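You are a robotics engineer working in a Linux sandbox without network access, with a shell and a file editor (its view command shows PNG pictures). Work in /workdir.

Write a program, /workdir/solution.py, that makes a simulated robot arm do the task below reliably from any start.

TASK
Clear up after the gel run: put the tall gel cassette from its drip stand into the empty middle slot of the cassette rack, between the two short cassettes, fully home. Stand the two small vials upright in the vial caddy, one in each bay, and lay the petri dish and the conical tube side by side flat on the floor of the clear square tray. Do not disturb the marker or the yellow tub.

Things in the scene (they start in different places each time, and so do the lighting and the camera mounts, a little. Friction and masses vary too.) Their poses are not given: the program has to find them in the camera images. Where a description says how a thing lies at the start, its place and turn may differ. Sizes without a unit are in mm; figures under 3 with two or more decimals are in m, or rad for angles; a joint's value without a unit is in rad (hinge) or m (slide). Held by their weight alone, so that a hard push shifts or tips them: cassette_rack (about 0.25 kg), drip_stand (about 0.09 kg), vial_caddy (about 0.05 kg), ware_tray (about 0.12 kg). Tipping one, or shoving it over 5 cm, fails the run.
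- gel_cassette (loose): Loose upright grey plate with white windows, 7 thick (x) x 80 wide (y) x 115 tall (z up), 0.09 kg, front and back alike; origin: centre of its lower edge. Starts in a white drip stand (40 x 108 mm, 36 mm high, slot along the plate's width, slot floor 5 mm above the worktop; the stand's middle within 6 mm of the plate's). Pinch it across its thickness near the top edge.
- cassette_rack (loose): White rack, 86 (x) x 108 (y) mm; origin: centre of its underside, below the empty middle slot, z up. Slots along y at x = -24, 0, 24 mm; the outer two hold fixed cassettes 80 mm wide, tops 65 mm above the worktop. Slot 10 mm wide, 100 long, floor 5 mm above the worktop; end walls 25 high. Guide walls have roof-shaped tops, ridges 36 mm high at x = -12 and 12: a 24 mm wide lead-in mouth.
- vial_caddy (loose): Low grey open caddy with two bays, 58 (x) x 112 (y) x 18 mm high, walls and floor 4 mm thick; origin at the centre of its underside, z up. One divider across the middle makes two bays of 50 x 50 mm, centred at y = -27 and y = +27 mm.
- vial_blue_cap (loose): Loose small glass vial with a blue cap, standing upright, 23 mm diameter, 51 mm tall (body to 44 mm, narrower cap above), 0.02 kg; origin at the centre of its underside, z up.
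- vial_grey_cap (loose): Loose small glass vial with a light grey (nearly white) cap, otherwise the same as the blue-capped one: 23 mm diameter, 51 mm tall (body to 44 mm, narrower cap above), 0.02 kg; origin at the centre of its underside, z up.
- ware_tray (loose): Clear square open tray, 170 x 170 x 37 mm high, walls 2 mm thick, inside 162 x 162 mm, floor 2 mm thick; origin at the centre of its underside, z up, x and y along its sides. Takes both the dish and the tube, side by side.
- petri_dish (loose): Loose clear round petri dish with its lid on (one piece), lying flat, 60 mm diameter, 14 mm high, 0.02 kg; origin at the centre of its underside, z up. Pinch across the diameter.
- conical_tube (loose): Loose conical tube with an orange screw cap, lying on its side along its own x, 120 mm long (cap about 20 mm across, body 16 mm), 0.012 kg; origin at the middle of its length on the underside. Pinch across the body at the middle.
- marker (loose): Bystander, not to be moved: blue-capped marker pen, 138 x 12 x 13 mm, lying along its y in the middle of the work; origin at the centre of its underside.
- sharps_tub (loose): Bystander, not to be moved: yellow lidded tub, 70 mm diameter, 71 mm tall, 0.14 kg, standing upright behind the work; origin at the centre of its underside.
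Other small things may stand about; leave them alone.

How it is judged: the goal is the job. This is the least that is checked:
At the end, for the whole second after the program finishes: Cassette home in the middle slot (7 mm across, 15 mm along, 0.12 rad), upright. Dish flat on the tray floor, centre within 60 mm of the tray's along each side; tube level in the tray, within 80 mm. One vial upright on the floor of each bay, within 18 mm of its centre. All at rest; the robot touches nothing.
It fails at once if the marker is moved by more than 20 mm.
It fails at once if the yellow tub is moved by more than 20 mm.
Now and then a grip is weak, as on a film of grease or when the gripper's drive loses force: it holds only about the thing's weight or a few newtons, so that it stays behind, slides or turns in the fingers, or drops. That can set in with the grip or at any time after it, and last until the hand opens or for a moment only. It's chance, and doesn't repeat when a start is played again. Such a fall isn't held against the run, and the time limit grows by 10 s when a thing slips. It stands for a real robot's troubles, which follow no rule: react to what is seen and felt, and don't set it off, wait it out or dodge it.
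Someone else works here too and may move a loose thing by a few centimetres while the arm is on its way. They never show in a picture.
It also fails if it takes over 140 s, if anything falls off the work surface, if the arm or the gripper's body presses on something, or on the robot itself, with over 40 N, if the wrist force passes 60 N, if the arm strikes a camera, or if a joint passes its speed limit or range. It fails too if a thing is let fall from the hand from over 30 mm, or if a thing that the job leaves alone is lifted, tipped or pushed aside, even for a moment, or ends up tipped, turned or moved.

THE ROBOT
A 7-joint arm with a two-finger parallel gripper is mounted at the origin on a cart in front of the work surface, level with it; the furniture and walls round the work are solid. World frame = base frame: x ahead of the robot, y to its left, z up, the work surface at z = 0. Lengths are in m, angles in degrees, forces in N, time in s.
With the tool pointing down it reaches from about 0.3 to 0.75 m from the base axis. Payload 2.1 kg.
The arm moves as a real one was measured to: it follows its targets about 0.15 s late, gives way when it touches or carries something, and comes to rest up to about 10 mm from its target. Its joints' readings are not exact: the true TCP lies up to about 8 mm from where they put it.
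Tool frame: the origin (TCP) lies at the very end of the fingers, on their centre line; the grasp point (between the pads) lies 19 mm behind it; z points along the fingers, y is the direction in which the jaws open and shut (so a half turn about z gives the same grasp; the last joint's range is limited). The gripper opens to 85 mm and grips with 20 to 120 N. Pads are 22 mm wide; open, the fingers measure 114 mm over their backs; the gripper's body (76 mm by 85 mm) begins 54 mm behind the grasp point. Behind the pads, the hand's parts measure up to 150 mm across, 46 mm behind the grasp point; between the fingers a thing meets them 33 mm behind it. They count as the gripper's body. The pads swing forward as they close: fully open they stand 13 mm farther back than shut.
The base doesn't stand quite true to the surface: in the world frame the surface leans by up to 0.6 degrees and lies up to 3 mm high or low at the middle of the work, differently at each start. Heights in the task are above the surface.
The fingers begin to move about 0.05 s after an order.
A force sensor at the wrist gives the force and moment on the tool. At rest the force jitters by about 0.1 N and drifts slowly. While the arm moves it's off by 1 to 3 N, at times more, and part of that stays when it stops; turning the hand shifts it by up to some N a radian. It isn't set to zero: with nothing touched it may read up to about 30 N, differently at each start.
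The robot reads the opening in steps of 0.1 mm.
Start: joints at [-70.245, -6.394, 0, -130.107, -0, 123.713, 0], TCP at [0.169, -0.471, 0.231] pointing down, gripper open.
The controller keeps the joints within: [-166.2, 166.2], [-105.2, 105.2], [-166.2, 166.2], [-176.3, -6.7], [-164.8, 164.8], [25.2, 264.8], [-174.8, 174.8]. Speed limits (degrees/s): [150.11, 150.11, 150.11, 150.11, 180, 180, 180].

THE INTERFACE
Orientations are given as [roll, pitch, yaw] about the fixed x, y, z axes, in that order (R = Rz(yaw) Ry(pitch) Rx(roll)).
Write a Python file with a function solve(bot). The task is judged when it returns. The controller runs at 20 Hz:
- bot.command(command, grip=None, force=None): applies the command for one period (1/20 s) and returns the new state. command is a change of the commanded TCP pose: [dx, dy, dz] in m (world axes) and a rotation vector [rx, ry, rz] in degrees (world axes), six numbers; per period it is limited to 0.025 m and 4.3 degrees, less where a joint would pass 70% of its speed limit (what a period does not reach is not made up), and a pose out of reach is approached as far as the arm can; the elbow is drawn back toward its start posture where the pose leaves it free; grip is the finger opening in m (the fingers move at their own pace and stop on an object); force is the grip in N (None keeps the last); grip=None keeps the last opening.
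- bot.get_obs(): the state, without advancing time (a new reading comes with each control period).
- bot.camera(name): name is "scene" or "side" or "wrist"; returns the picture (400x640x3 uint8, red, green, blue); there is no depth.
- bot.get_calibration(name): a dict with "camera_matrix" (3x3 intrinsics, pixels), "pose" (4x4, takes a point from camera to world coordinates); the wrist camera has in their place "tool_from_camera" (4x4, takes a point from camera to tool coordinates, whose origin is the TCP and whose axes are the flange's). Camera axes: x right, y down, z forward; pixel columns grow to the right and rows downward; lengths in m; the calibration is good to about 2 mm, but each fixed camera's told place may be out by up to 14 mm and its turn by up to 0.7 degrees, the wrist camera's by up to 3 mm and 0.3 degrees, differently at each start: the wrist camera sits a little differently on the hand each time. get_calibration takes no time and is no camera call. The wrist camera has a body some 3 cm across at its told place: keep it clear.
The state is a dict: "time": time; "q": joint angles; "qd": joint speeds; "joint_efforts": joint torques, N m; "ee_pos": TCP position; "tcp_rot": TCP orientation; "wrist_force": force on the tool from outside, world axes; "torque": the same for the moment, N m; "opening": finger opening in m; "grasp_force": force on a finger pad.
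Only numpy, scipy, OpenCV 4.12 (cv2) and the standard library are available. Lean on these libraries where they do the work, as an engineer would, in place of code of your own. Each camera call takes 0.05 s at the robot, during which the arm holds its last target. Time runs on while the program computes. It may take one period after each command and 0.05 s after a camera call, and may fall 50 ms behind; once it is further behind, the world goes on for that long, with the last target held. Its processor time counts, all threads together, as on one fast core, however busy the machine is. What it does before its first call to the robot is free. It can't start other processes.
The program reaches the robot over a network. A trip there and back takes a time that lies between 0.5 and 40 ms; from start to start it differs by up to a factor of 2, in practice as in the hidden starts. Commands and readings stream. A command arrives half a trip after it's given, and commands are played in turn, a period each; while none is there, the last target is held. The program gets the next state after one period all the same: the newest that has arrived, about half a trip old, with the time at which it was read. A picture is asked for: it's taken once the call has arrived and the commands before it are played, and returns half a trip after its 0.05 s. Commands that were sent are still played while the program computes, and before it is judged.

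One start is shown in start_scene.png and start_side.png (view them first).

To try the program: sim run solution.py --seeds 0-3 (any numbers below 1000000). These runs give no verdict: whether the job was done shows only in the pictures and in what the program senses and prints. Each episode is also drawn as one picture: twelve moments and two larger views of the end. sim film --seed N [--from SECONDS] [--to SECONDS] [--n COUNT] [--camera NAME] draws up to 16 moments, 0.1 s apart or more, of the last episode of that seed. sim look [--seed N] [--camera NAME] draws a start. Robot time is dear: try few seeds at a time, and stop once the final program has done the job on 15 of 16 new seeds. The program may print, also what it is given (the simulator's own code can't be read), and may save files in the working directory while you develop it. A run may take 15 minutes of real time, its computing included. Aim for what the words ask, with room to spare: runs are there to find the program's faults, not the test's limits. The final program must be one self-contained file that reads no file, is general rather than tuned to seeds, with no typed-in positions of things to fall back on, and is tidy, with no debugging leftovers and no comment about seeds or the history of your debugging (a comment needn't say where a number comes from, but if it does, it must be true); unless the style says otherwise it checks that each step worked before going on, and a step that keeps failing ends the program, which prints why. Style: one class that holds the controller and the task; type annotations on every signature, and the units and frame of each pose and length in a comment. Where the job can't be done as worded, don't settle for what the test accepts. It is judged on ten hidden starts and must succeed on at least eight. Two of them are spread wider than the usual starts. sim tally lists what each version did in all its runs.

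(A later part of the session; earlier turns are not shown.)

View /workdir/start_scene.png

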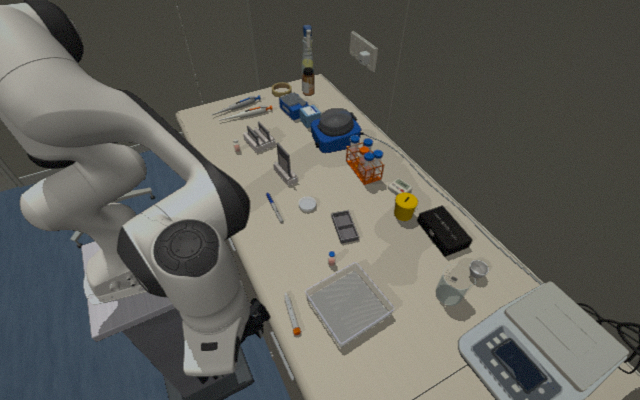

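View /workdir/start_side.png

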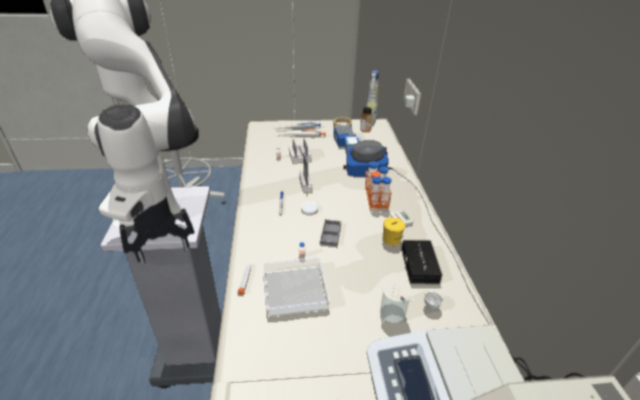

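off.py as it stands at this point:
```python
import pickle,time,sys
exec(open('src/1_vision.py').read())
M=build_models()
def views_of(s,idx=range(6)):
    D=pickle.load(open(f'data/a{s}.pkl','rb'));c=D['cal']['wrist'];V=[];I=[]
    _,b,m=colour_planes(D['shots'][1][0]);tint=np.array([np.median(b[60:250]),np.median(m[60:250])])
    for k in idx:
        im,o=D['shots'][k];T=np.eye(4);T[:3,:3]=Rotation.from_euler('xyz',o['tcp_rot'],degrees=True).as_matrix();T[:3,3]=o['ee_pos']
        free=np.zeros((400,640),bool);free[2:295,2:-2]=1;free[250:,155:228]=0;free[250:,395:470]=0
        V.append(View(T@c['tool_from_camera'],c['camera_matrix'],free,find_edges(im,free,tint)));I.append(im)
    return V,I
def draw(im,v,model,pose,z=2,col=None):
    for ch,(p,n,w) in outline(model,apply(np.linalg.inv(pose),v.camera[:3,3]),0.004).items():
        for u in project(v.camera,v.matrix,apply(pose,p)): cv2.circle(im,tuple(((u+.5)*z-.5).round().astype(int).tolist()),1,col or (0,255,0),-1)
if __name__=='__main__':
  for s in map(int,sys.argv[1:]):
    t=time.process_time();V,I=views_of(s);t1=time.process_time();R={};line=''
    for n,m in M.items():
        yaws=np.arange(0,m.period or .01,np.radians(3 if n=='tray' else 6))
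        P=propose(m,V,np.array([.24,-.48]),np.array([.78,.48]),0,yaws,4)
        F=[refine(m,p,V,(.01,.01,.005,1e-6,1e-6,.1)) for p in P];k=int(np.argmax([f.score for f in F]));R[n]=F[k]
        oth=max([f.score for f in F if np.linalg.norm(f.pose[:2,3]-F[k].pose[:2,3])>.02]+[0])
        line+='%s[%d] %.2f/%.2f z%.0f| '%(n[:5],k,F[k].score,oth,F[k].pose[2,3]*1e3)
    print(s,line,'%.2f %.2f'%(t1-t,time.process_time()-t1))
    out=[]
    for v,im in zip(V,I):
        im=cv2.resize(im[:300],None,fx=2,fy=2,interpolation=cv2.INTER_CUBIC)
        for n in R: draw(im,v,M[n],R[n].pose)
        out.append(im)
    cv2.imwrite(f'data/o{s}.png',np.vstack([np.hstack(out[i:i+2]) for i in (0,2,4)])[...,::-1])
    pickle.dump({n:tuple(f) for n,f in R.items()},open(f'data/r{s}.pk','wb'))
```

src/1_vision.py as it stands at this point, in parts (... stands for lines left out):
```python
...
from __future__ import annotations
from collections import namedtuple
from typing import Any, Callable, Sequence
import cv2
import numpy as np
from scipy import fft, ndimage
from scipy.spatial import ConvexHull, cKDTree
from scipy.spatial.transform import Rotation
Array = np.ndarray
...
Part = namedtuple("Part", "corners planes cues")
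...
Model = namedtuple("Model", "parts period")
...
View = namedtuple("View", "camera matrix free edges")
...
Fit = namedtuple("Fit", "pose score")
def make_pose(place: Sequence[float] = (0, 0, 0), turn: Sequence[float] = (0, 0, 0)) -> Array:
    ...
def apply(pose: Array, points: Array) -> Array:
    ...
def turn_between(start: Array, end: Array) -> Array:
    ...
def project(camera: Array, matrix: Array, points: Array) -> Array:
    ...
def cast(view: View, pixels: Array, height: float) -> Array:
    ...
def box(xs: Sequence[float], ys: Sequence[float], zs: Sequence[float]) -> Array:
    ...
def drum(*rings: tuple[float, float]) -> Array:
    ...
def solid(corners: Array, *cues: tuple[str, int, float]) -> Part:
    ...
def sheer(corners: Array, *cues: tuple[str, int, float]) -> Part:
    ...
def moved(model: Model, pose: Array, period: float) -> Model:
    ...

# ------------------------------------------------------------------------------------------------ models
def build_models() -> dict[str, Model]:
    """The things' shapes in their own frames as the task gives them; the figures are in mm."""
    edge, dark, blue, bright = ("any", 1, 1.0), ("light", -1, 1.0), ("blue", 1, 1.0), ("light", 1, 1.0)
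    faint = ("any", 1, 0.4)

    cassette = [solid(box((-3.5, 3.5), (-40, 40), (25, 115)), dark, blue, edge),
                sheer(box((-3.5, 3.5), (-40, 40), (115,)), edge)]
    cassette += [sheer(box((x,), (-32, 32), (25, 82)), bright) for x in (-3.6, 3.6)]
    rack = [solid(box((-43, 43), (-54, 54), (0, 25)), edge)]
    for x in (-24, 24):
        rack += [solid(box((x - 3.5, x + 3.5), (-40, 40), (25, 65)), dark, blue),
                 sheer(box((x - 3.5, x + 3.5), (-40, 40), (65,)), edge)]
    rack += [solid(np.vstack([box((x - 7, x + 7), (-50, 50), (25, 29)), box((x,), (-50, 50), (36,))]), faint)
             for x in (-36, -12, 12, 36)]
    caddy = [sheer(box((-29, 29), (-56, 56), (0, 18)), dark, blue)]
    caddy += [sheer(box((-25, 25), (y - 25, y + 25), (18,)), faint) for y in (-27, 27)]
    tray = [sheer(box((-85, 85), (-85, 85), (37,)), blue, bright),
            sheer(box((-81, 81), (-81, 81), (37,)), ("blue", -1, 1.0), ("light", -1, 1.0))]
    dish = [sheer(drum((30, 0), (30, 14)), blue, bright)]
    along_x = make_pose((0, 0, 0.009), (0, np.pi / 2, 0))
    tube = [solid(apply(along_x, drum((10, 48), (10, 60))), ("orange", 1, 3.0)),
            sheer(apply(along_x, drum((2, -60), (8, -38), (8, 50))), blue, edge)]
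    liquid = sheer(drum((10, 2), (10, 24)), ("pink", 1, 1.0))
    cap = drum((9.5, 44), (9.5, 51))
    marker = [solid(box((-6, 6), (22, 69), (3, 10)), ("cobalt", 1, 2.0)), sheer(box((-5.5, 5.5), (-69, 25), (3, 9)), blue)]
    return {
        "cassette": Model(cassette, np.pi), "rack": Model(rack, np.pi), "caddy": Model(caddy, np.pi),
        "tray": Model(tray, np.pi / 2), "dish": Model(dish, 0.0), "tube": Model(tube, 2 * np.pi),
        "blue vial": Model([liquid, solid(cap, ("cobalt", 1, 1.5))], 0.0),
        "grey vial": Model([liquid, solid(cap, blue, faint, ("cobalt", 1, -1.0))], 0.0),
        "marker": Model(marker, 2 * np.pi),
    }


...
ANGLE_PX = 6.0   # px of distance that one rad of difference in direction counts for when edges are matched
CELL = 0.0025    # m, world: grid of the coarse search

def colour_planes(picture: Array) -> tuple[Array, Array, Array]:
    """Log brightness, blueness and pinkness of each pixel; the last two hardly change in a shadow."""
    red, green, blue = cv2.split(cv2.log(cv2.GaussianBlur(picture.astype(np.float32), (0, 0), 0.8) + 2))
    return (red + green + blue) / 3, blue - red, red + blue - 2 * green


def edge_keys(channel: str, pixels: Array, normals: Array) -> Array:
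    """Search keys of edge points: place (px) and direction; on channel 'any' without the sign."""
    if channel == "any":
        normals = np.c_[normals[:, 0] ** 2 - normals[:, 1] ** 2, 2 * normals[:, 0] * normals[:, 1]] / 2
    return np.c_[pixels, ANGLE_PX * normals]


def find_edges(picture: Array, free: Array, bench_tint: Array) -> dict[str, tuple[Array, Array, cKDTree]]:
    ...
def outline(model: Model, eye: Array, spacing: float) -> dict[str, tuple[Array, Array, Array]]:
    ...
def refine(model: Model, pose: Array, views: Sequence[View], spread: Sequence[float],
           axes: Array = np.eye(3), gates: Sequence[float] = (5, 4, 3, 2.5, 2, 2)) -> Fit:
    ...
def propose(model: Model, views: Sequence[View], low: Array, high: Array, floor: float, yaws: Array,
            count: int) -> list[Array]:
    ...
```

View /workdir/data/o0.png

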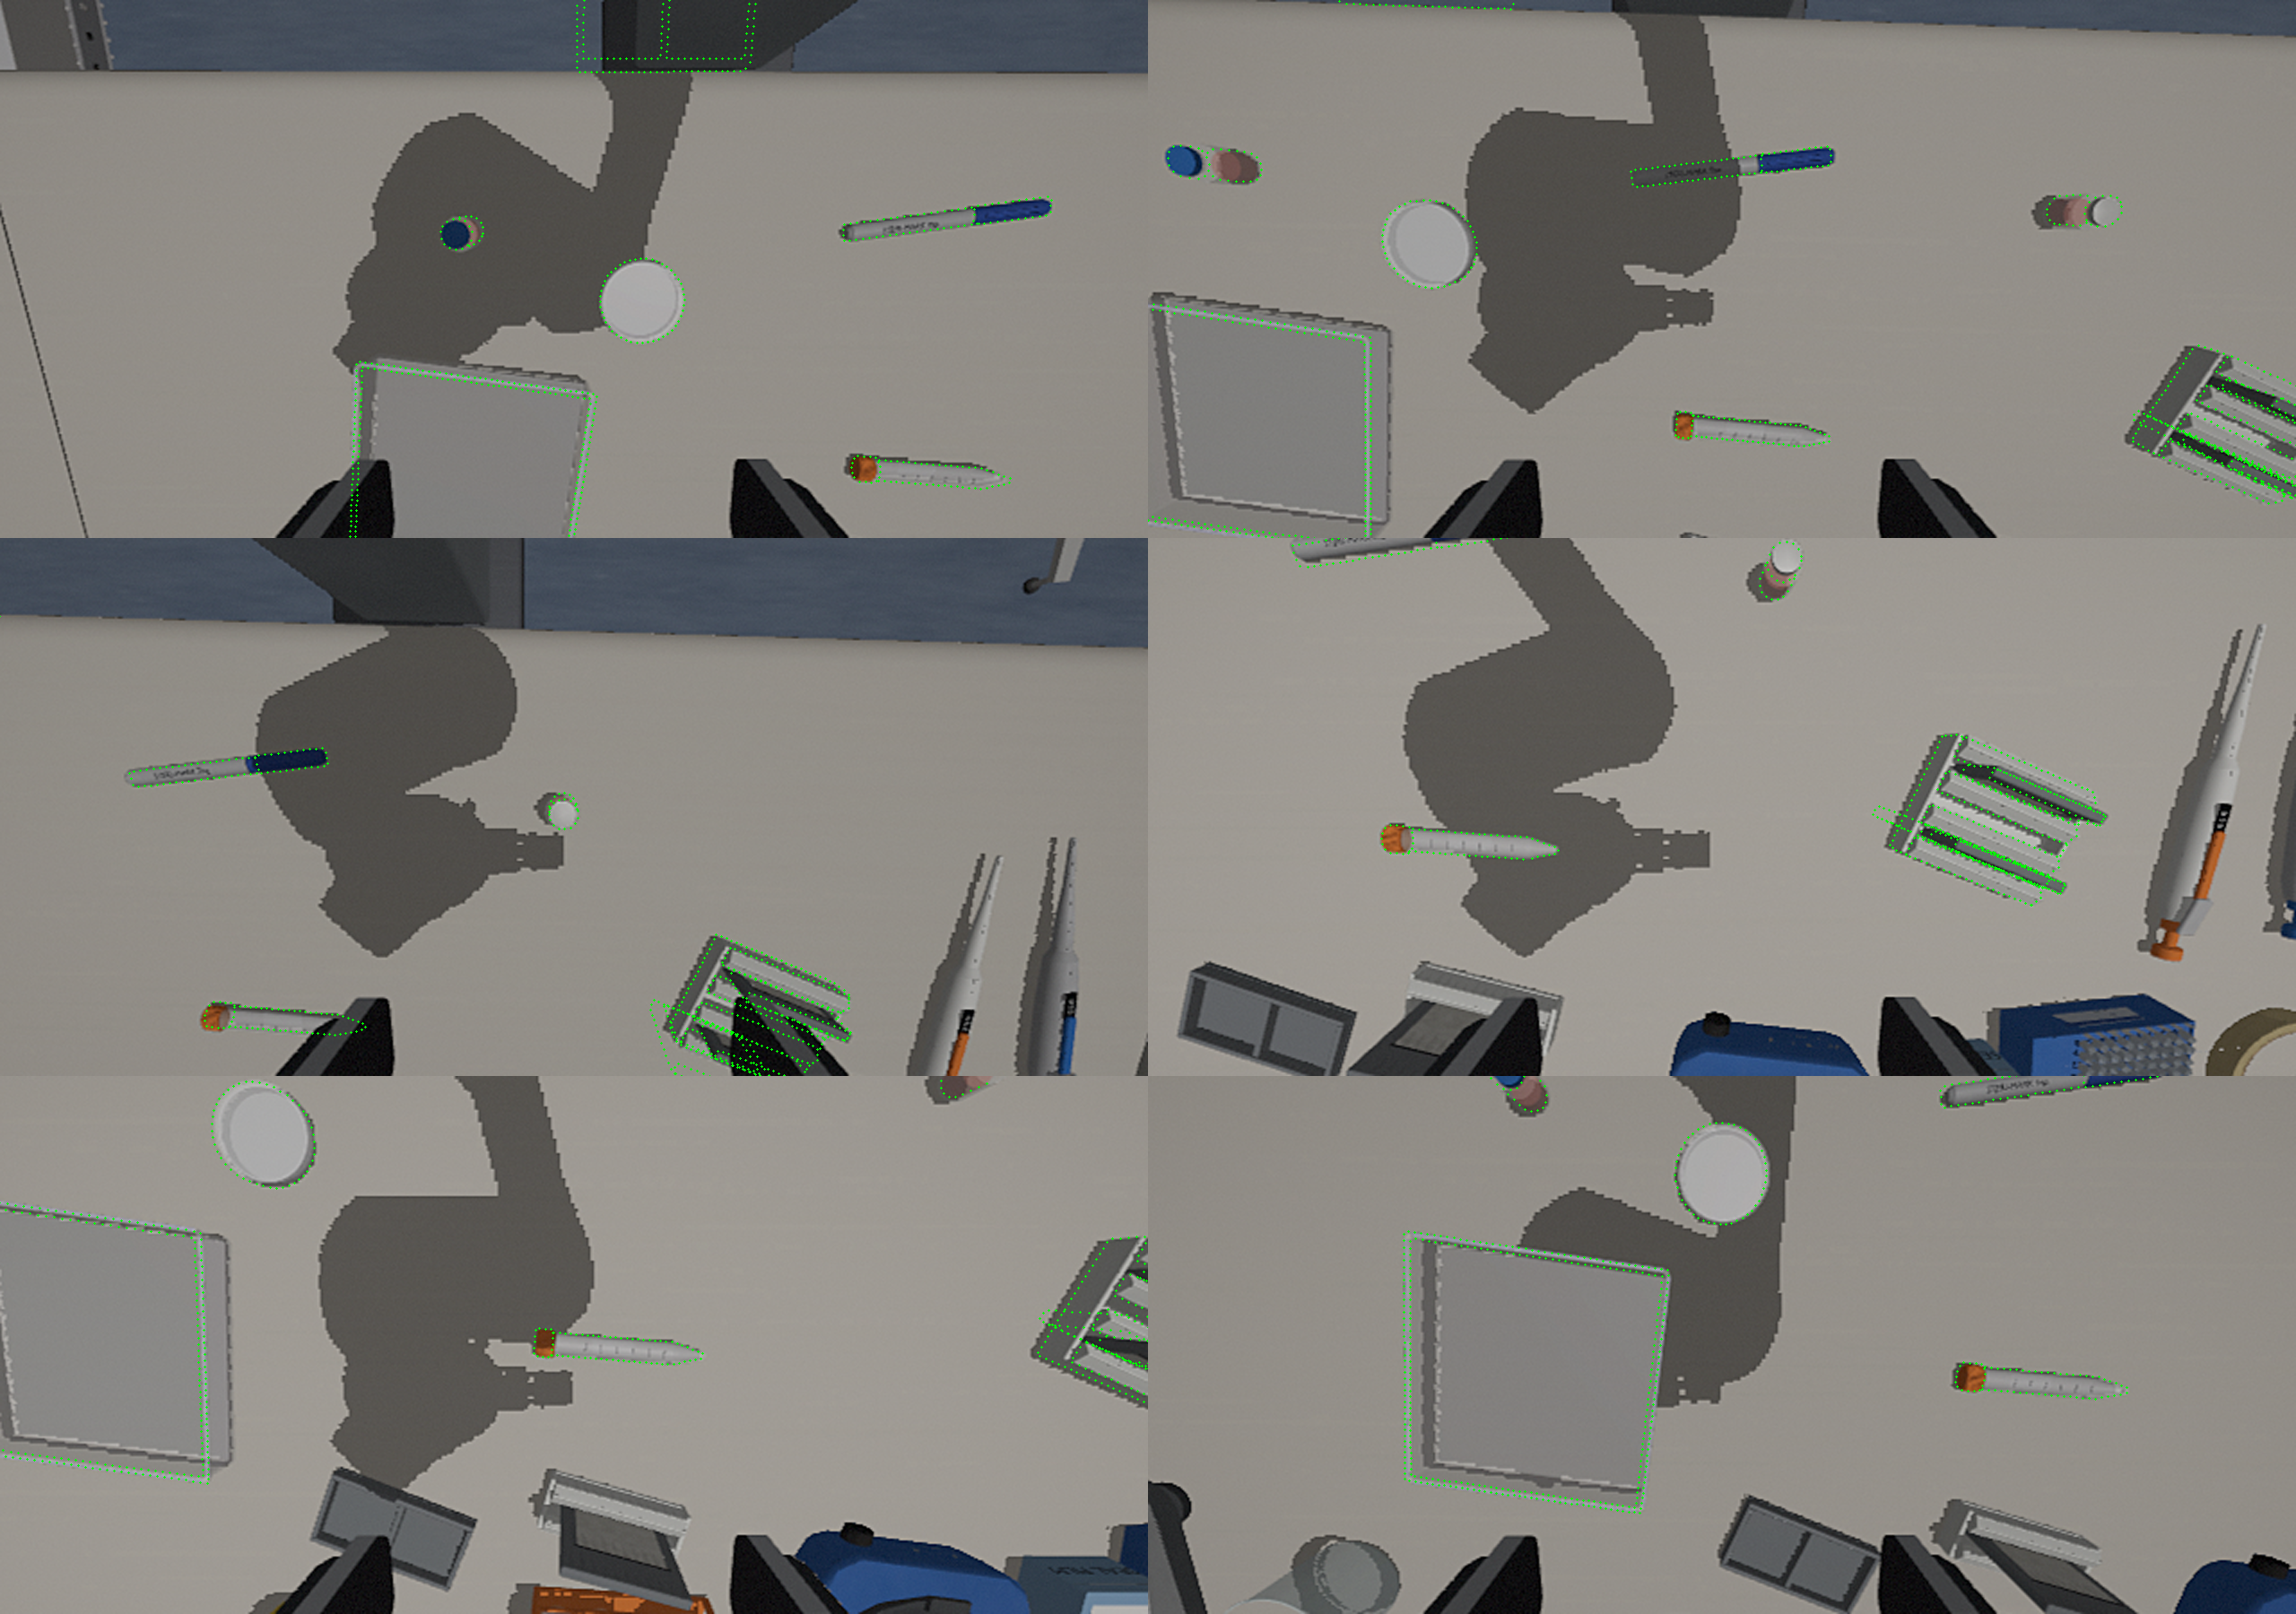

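```bash
cd /workdir; python3 - <<'E'
s=open('src/1_vision.py').read()
s=s.replace('''    cassette = [solid(box((-3.5, 3.5), (-40, 40), (25, 115)), dark, blue, edge),
                sheer(box((-3.5, 3.5), (-40, 40), (115,)), edge)]
    cassette += [sheer(box((x,), (-32, 32), (25, 82)), bright) for x in (-3.6, 3.6)]
''','''    def guide(x: float, floor: float) -> Array:
        return np.vstack([box((x - 7, x + 7), (-50, 50), (floor + 20, floor + 24)), box((x,), (-50, 50), (floor + 31,))])

    cassette = [solid(box((-3.5, 3.5), (-40, 40), (25, 115)), dark, blue),
                sheer(box((-3.5, 3.5), (-40, 40), (115,)), ("any", 1, 2.0))]
    cassette += [solid(guide(x, 0), faint) for x in (-12, 12)]
''')
s=s.replace('''    rack += [solid(np.vstack([box((x - 7, x + 7), (-50, 50), (25, 29)), box((x,), (-50, 50), (36,))]), faint)
             for x in (-36, -12, 12, 36)]''','''    rack += [solid(guide(x, 5), faint) for x in (-36, -12, 12, 36)]''')
s=s.replace('''def edge_keys(''','''def bench_mask(picture: Array, bench_tint: Array) -> Array:
    """The pixels that lie within the worktop's outline."""
    light, blue, _ = colour_planes(picture)
    alike = (abs(blue - bench_tint[0]) < 0.03) & (light > np.percentile(light, 70) - 0.35)
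    alike = cv2.morphologyEx(alike.astype(np.uint8), cv2.MORPH_OPEN, np.ones((25, 25), np.uint8))
    alike[len(alike) // 2:] = 1
    return cv2.fillConvexPoly(np.zeros_like(alike), cv2.convexHull(cv2.findNonZero(alike)), 1) > 0


def edge_keys(''')
open('src/1_vision.py','w').write(s)
s=open('off.py').read()
s=s.replace("        V.append","        free&=bench_mask(im,tint)\n        V.append")
s=s.replace("0,yaws,4)","0.005*(n=='cassette'),yaws,8 if n=='cassette' else 4)")
s=s.replace("    for v,im in zip(V,I):\n","    for v,im in zip(V,I):\n        im=np.where(v.free[...,None],im,im//2)\n")
open('off.py','w').write(s)
E
export OMP_NUM_THREADS=1 OPENBLAS_NUM_THREADS=1; python3 off.py 0 1 2 3 4 5 6 7 8 9 10 11 12 13 14
```

View /workdir/data/o8.png

```text
0 casse[1] 0.52/0.36 z4| rack[0] 0.70/0.35 z3| caddy[0] 0.36/0.31 z2| tray[0] 0.65/0.29 z8| dish[0] 0.69/0.20 z6| tube[0] 0.78/0.43 z4| blue [0] 0.54/0.28 z5| grey [0] 0.65/0.43 z1| marke[0] 0.73/0.46 z0|  0.29 1.86
1 casse[0] 0.64/0.41 z6| rack[0] 0.73/0.34 z1| caddy[0] 0.71/0.40 z4| tray[0] 0.68/0.38 z6| dish[0] 0.61/0.20 z2| tube[0] 0.92/0.38 z-3| blue [0] 0.55/0.32 z1| grey [0] 0.64/0.47 z1| marke[0] 0.52/0.32 z1|  0.27 1.97
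2 casse[2] 0.63/0.46 z3| rack[0] 0.76/0.35 z2| caddy[0] 0.67/0.60 z0| tray[1] 0.61/0.23 z9| dish[0] 0.64/0.19 z4| tube[0] 0.82/0.62 z-3| blue [0] 0.56/0.18 z0| grey [0] 0.62/0.36 z1| marke[0] 0.61/0.34 z1|  0.26 1.79
3 casse[5] 0.72/0.40 z9| rack[0] 0.69/0.26 z0| caddy[3] 0.77/0.70 z1| tray[0] 0.55/0.30 z1| dish[0] 0.58/0.18 z0| tube[0] 0.69/0.45 z-0| blue [0] 0.56/0.27 z3| grey [0] 0.51/0.35 z-4| marke[0] 0.74/0.38 z-6|  0.27 1.90
4 casse[0] 0.70/0.44 z11| rack[0] 0.70/0.40 z0| caddy[0] 0.69/0.34 z3| tray[0] 0.58/0.32 z-2| dish[0] 0.42/0.17 z7| tube[0] 0.73/0.30 z-2| blue [0] 0.55/0.24 z1| grey [0] 0.56/0.42 z-4| marke[0] 0.76/0.43 z-1|  0.27 1.95
5 casse[0] 0.60/0.38 z7| rack[0] 0.69/0.34 z-0| caddy[0] 0.64/0.28 z1| tray[0] 0.58/0.41 z3| dish[0] 0.44/0.14 z0| tube[0] 0.65/0.27 z-1| blue [0] 0.51/0.27 z1| grey [0] 0.63/0.17 z-3| marke[0] 0.54/0.42 z0|  0.27 1.90
6 casse[2] 0.42/0.40 z2| rack[0] 0.54/0.37 z-2| caddy[0] 0.59/0.36 z3| tray[0] 0.52/0.33 z4| dish[0] 0.49/0.23 z3| tube[0] 0.74/0.43 z-1| blue [0] 0.50/0.26 z3| grey [0] 0.49/0.39 z2| marke[0] 0.82/0.53 z3|  0.27 1.93
7 casse[7] 0.75/0.32 z10| rack[0] 0.78/0.40 z4| caddy[0] 0.68/0.38 z1| tray[0] 0.56/0.27 z4| dish[0] 0.58/0.21 z3| tube[0] 0.92/0.41 z-3| blue [0] 0.52/0.25 z-1| grey [0] 0.64/0.28 z4| marke[0] 0.73/0.42 z3|  0.28 1.95
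8 casse[0] 0.61/0.27 z5| rack[0] 0.67/0.30 z1| caddy[0] 0.64/0.38 z3| tray[0] 0.52/0.32 z-0| dish[0] 0.56/0.26 z4| tube[0] 0.74/0.24 z-3| blue [0] 0.55/0.25 z2| grey [0] 0.61/0.44 z5| marke[0] 0.55/0.38 z2|  0.27 1.92
9 casse[0] 0.66/0.43 z5| rack[0] 0.65/0.40 z-1| caddy[0] 0.62/0.31 z3| tray[0] 0.55/0.32 z9| dish[0] 0.77/0.28 z6| tube[0] 0.65/0.41 z0| blue [0] 0.51/0.23 z0| grey [0] 0.55/0.50 z-2| marke[0] 0.76/0.36 z1|  0.26 1.80
10 casse[0] 0.66/0.23 z5| rack[0] 0.75/0.34 z2| caddy[0] 0.75/0.51 z5| tray[0] 0.74/0.41 z7| dish[0] 0.59/0.20 z5| tube[1] 0.72/0.70 z-0| blue [0] 0.59/0.13 z1| grey [0] 0.72/0.41 z-4| marke[0] 0.86/0.56 z0|  0.25 1.81
11 casse[4] 0.58/0.37 z5| rack[0] 0.73/0.34 z3| caddy[0] 0.55/0.29 z-3| tray[0] 0.69/0.21 z5| dish[0] 0.71/0.22 z-5| tube[0] 0.85/0.36 z-0| blue [0] 0.59/0.22 z1| grey [0] 0.45/0.18 z-2| marke[0] 0.66/0.39 z-4|  0.27 1.93
12 casse[2] 0.69/0.33 z6| rack[0] 0.69/0.31 z7| caddy[0] 0.59/0.31 z1| tray[0] 0.54/0.40 z3| dish[0] 0.52/0.18 z2| tube[0] 0.66/0.41 z-2| blue [0] 0.49/0.27 z3| grey [0] 0.52/0.31 z4| marke[0] 0.72/0.39 z1|  0.26 1.89
13 casse[0] 0.62/0.29 z8| rack[0] 0.70/0.38 z1| caddy[0] 0.72/0.54 z5| tray[0] 0.57/0.32 z3| dish[0] 0.65/0.24 z2| tube[1] 0.75/0.62 z2| blue [0] 0.54/0.40 z3| grey [0] 0.71/0.40 z-2| marke[0] 0.81/0.44 z2|  0.28 1.94
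14 casse[0] 0.62/0.29 z7| rack[0] 0.75/0.31 z-2| caddy[2] 0.65/0.59 z-2| tray[0] 0.59/0.29 z6| dish[0] 0.75/0.17 z-5| tube[0] 0.68/0.43 z-1| blue [0] 0.57/0.25 z0| grey [0] 0.50/0.38 z0| marke[0] 0.69/0.34 z-0|  0.27 1.92
```

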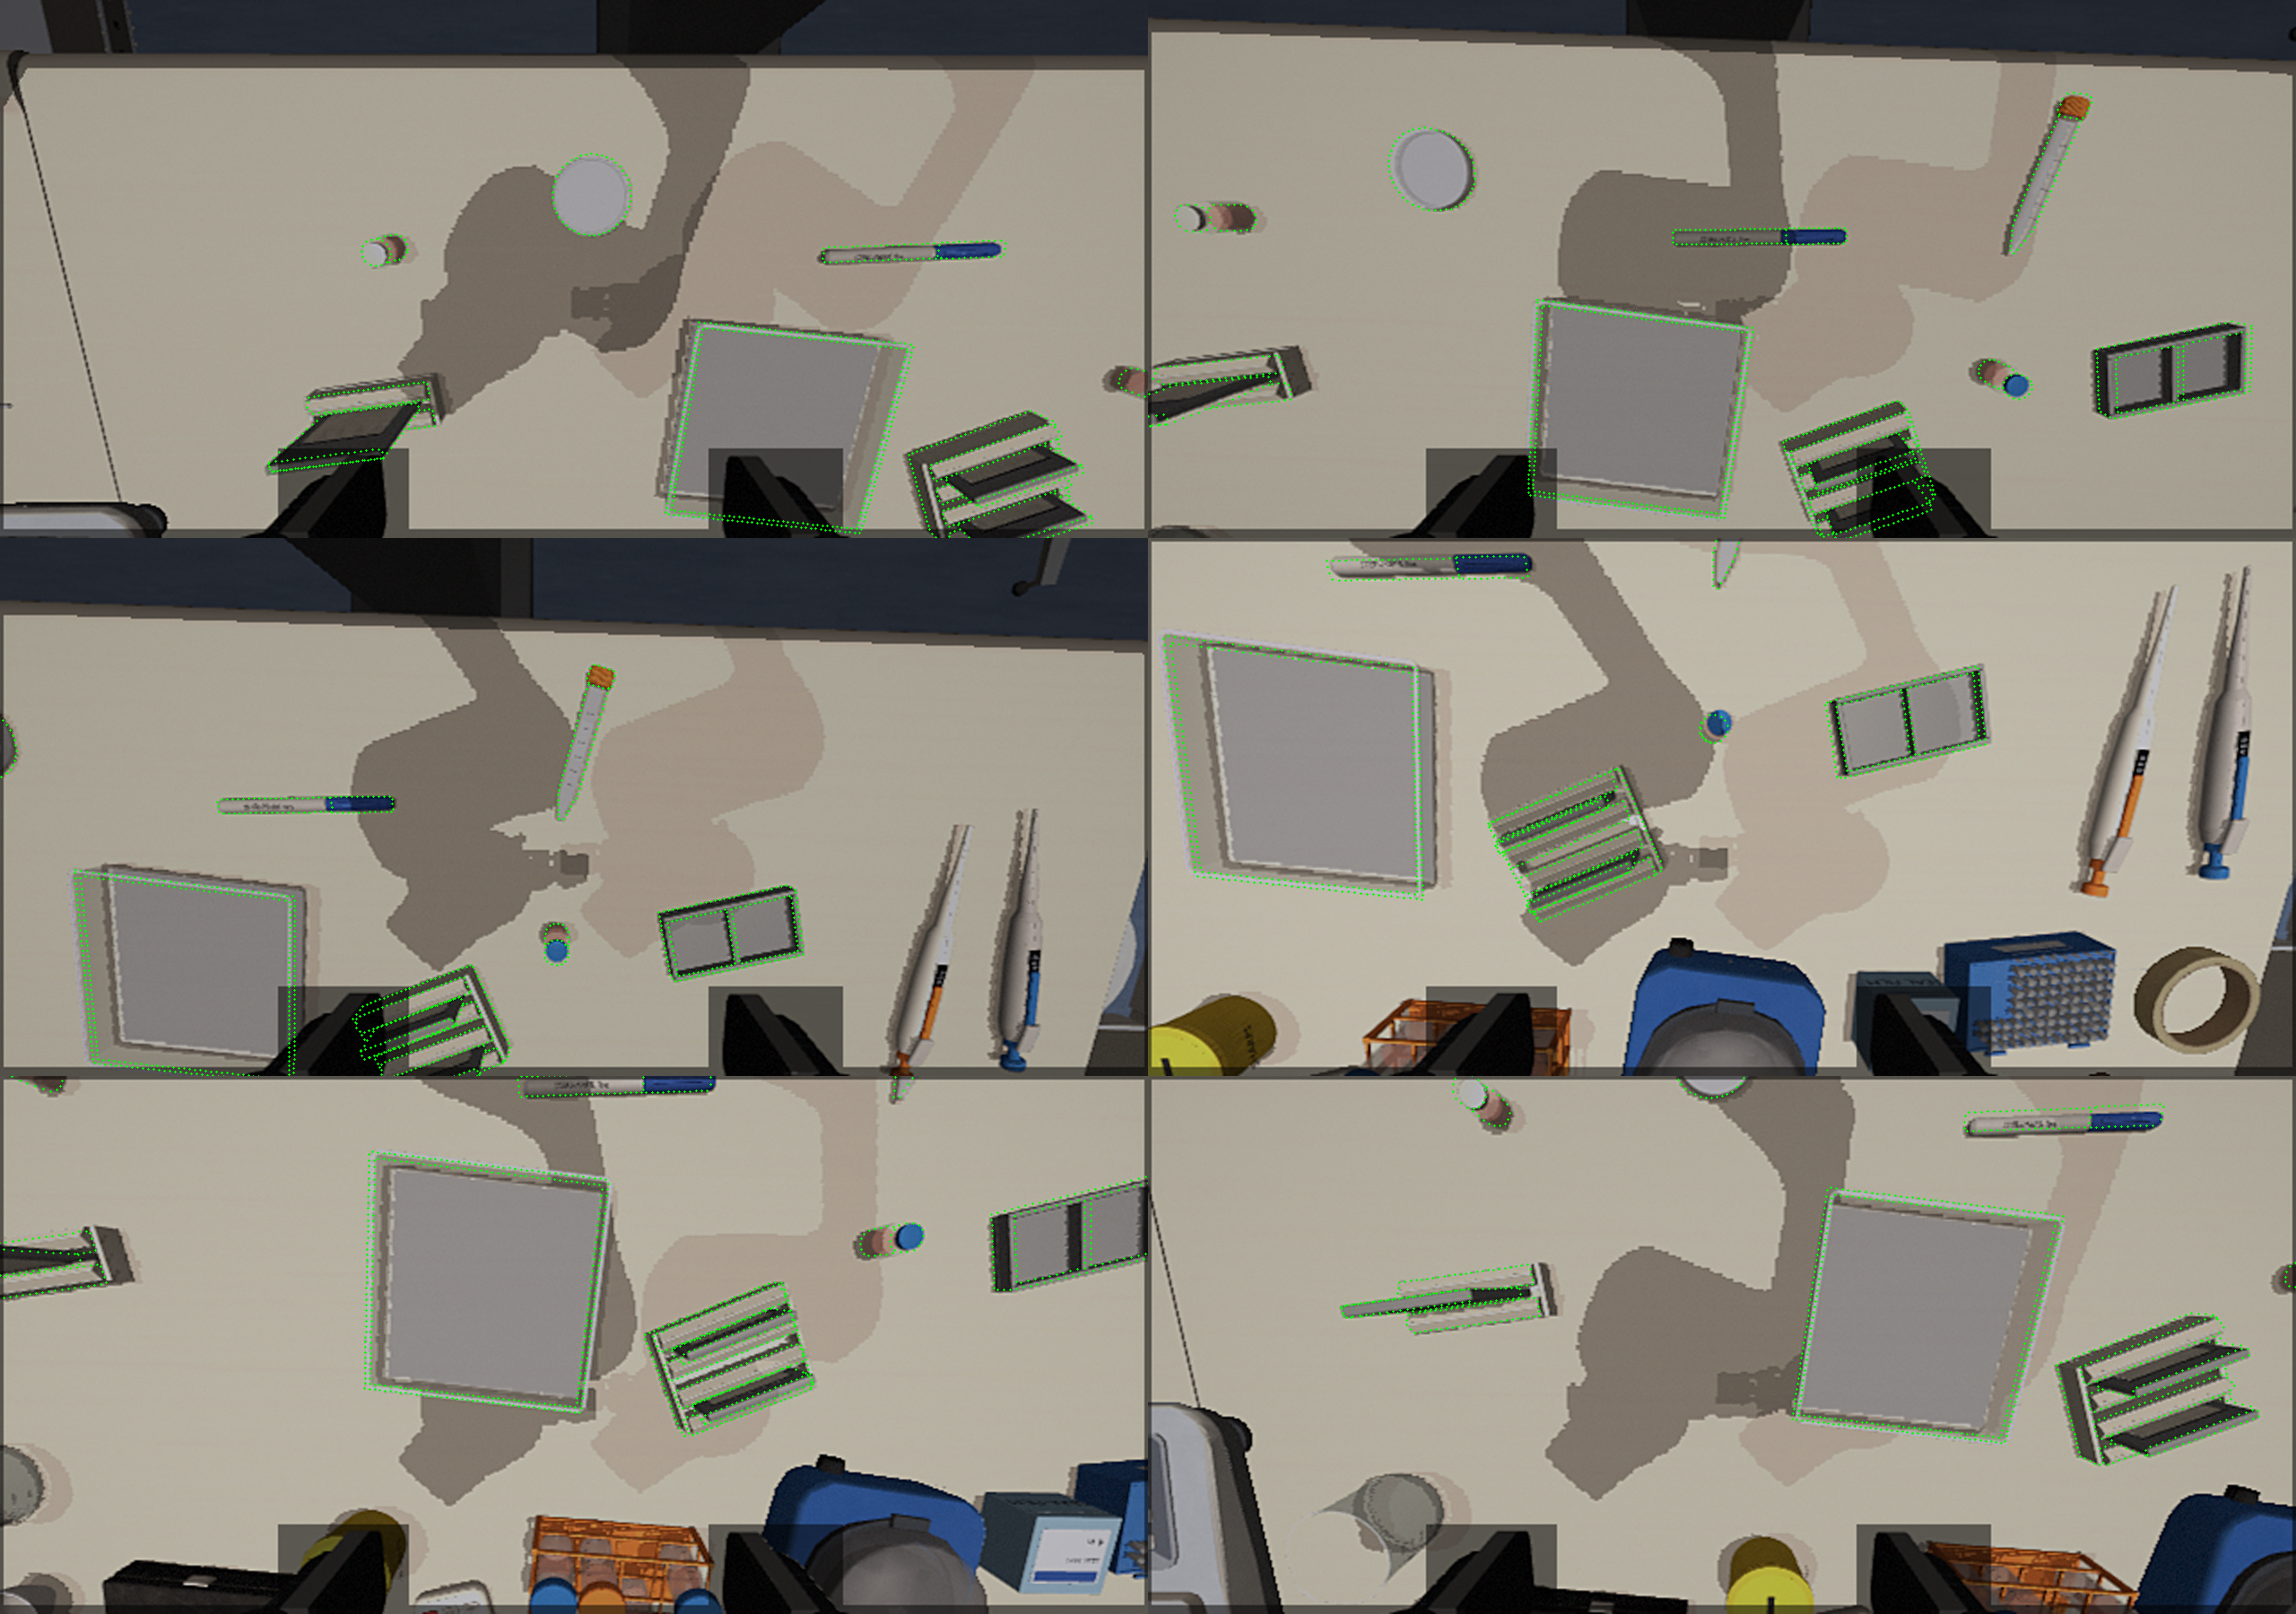

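```bash
cd /workdir; cat > dist.py <<'E'
from off import *
from multiprocessing import Pool
def job(s):
    V,I=views_of(s);R=pickle.load(open(f'data/r{s}.pk','rb'));out={}
    for k1 in (0,0.01,0.02,0.03,0.045):
      for f in (0.98,.99,1,1.01):
        W=[]
        for v in V:
            e={}
            for c,(p,n,_) in v.edges.items():
                x=(p-v.matrix[:2,2])/v.matrix[0,0];x=x*(1+k1*(x**2).sum(1,keepdims=True))*f;p=x*v.matrix[0,0]+v.matrix[:2,2]
                e[c]=(p,n,cKDTree(edge_keys(c,p,n)))
            W.append(v._replace(edges=e))
        F=[refine(M[n],R[n][0],W,(.01,.01,.01,1e-6,1e-6,.1)) for n in ('rack','tray','dish','blue vial','grey vial')]
        out[k1,f]=[np.mean([f.score for f in F])]+[f.pose[2,3]*1e3 for f in F]
    return out
O=Pool(4).map(job,range(15))
np.set_printoptions(precision=3,suppress=True,linewidth=200)
for k in O[0]: print(k,np.mean([o[k] for o in O],0))
for o in O: print(max(o,key=lambda k:o[k][0]))
E
export OMP_NUM_THREADS=1 OPENBLAS_NUM_THREADS=1; python3 dist.py
```

```text
(0, 0.98) [ 0.583 -3.406  0.158 -1.073 -1.553 -2.921]
(0, 0.99) [ 0.619 -0.852  2.177 -0.052  0.612 -1.759]
(0, 1) [ 0.621  1.762  5.313  2.418  2.598 -0.621]
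(0, 1.01) [0.605 4.54  7.868 5.684 3.926 0.793]
(0.01, 0.98) [ 0.608 -2.861  1.263 -0.617 -0.469 -2.09 ]
(0.01, 0.99) [ 0.625  0.254  4.2    1.203  1.736 -0.467]
(0.01, 1) [0.615 3.081 6.941 4.549 3.836 0.642]
(0.01, 1.01) [0.584 5.605 8.637 7.144 5.016 2.117]
(0.02, 0.98) [ 0.613 -1.296  2.724  0.725  1.157 -0.955]
(0.02, 0.99) [0.612 1.425 5.505 3.183 2.994 0.396]
(0.02, 1) [0.591 4.27  7.169 5.615 4.038 1.641]
(0.02, 1.01) [0.551 6.568 9.451 6.722 5.572 1.847]
(0.03, 0.98) [0.598 0.21  3.79  1.729 1.936 0.122]
(0.03, 0.99) [0.59  2.673 6.139 3.577 2.588 1.202]
(0.03, 1) [0.562 4.924 8.392 6.364 4.361 1.631]
(0.03, 1.01) [ 0.514  7.126 10.31   5.637  5.044  0.816]
(0.045, 0.98) [0.57  1.334 5.3   2.396 1.76  1.596]
(0.045, 0.99) [0.547 3.52  7.008 4.341 3.21  1.176]
(0.045, 1) [0.516 5.374 9.184 4.471 4.246 0.79 ]
(0.045, 1.01) [ 0.473  6.995 10.16   5.736  5.079  0.547]
(0.01, 0.99)
(0.02, 0.99)
(0, 1)
(0.01, 0.99)
(0.02, 0.98)
(0, 1)
(0, 0.99)
(0, 0.99)
(0, 0.99)
(0.01, 0.99)
(0, 0.99)
(0, 1)
(0.01, 0.99)
(0, 0.99)
(0.01, 0.99)
```

```bash
cd /workdir; cat > fing.py <<'E'
from off import *
np.set_printoptions(precision=2,suppress=True,linewidth=200)
pads=Model([solid(box((-11,11),(s*42.7,s*49.2),(-13,-50)),("light",-1,1.0)) for s in(-1,1)],0)
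out=[];A=[]
for s in range(15):
    D=pickle.load(open(f'data/a{s}.pkl','rb'));c=D['cal']['wrist']
    im=np.max([x[0] for x in D['shots'][:6]],0);free=np.zeros((400,640),bool);free[235:292,150:480]=1
    v=View(c['tool_from_camera'],c['camera_matrix'],free,find_edges(im,free,(0,0)))
    f=refine(pads,np.eye(4),[v],(.004,.004,.004,1e-6,1e-6,1e-6),gates=(10,8,6,4,3,2,2,2));print(s,f.pose[:3,3]*1e3,f.score);A.append(f.pose[:3,3]*1e3)
    im=cv2.resize(im,None,fx=4,fy=4,interpolation=cv2.INTER_CUBIC);draw(im,v,pads,f.pose,4);out.append(im[940:1260,600:1900])
print(np.mean(A,0),np.std(A,0))
V,I=views_of(2,[10]);R=pickle.load(open('data/r2.pk','rb'));f=refine(M['cassette'],R['cassette'][0],V,(.01,.01,.003,1e-6,1e-6,.1));print(f.score)
g=np.mgrid[120:-10:-.2,-50:50:.2];P=np.c_[np.full(g[0].size,-.0035),g[1].ravel()/1e3,g[0].ravel()/1e3]
e=apply(np.linalg.inv(f.pose),V[0].camera[:3,3]);P[:,0]*=-np.sign(e[0])
u=project(V[0].camera,V[0].matrix,apply(f.pose,P)).reshape(*g[0].shape,2).astype(np.float32)
r=cv2.remap(I[0],u,None,cv2.INTER_LINEAR)
cv2.imwrite('m.png',np.hstack([np.vstack(out[:3]),np.pad(r,((0,960-len(r)),(0,0),(0,0)))])[...,::-1])
for s in (0,5):
  D=pickle.load(open(f'data/a{s}.pkl','rb'))
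  for im,o in D['shots']: print(o['ee_pos'],o['tcp_rot'][2].round(),o['q'],np.degrees(np.arctan2(*o['ee_pos'][1::-1])).round(),o['opening'],o['torque'])
E
python3 fing.py
```

View /workdir/m.png

```text
0 [-0.37 -0.96 -3.3 ] 0.4499208372198575
1 [-0.48  2.05 -2.76] 0.41582421694100263
2 [-0.01 -0.51 -2.2 ] 0.4595441234219507
3 [-0.15 -0.14 -3.71] 0.45753501679306063
4 [ 0.52 -0.04 -0.1 ] 0.5399733927118986
5 [-0.82 -0.78 -1.47] 0.5216241527394119
6 [ 0.12 -0.97 -4.63] 0.4372454512049674
7 [ 0.16  0.74 -3.3 ] 0.4343874951233381
8 [ 0.76  0.96 -3.18] 0.4336796842756357
9 [-0.06 -1.27 -2.75] 0.4668931608212798
10 [ 0.42  0.63 -4.36] 0.37291897344306135
11 [-0.44 -0.95 -1.55] 0.472004379346016
12 [-0.87  0.19 -4.38] 0.46105147367066146
13 [ 0.1  -1.56 -3.38] 0.4569111503834444
14 [-0.06 -0.73 -2.64] 0.4056708171734791
[-0.08 -0.22 -2.91] [0.45 0.95 1.18]
0.4797886601902976
[ 0.42 -0.25  0.28] -1.0 [ -42.13  -11.97   10.87 -128.88    2.02  118.31  -31.75] -31.0 0.085386 [ 0.13  0.06 -0.  ]
[ 0.46 -0.    0.28] 1.0 [ -18.04  -16.88   16.68 -132.92    5.63  116.89   -5.28] -0.0 0.085386 [0.11 0.03 0.  ]
[0.42 0.25 0.28] 1.0 [   8.88  -12.61   20.48 -128.53    5.56  116.89   25.85] 31.0 0.085386 [ 0.1   0.02 -0.  ]
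[0.56 0.2  0.28] -1.0 [  10.95    7.03    8.96 -106.99   -0.38  114.78   20.86] 20.0 0.085386 [ 0.08  0.03 -0.  ]
[ 0.58 -0.    0.28] -1.0 [   2.49    5.32   -2.59 -108.94   -0.38  114.4     0.73] -0.0 0.085386 [ 0.11  0.03 -0.  ]
[ 0.56 -0.2   0.28] -0.0 [ -11.56    6.51   -8.29 -107.33    0.02  114.4   -19.4 ] -20.0 0.085386 [0.13 0.03 0.01]
[ 0.48 -0.2   0.16] -1.0 [ -16.24    3.67   -6.3  -129.63    0.02  131.84  -21.98] -23.0 0.085386 [ 0.1  -0.01  0.  ]
[ 0.48 -0.    0.16] 1.0 [  -6.37   -2.49    6.2  -137.35    0.02  133.34   -1.12] -0.0 0.085386 [ 0.12 -0.03 -0.  ]
[0.48 0.2  0.16] 1.0 [  10.84    2.09   11.64 -131.64    0.02  133.69   21.89] 23.0 0.085386 [ 0.11  0.01 -0.01]
[0.48 0.2  0.16] 89.0 [  16.15    2.09    6.41 -131.6     0.02  133.69  -66.58] 23.0 0.040033 [ 0.01 -0.15 -0.04]
[0.48 0.   0.16] -59.0 [   4.25   -2.31   -4.3  -137.35    0.02  133.69   59.14] 0.0 0.0 [ 0.23 -0.06  0.04]
[ 0.44 -0.24  0.33] -1.0 [ -43.09  -11.51   13.45 -120.99    2.33  110.95  -29.76] -29.0 0.085386 [-0.62 -0.02  0.18]
[ 0.46 -0.    0.33] 1.0 [ -23.73  -18.82   20.91 -126.66    6.52  108.84   -6.67] -1.0 0.085386 [-0.66 -0.06  0.19]
[0.44 0.24 0.33] 1.0 [  -2.35  -12.63   28.12 -120.41    6.93  108.85   22.39] 28.0 0.085386 [-0.65 -0.11  0.19]
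[0.6  0.23 0.33] -0.0 [  3.74  15.18  18.8  -89.69  -3.8  104.95  22.88] 21.0 0.085386 [-0.6  -0.05  0.2 ]
[ 0.62 -0.    0.33] -0.0 [ -4.53  11.8    5.2  -92.84  -1.96 104.28   1.41] -0.0 0.085386 [-0.57 -0.1   0.18]
[ 0.6  -0.22  0.33] -0.0 [-16.92  13.64  -3.53 -90.33   0.03 104.27 -19.94] -20.0 0.085386 [-0.6  -0.07  0.2 ]
```

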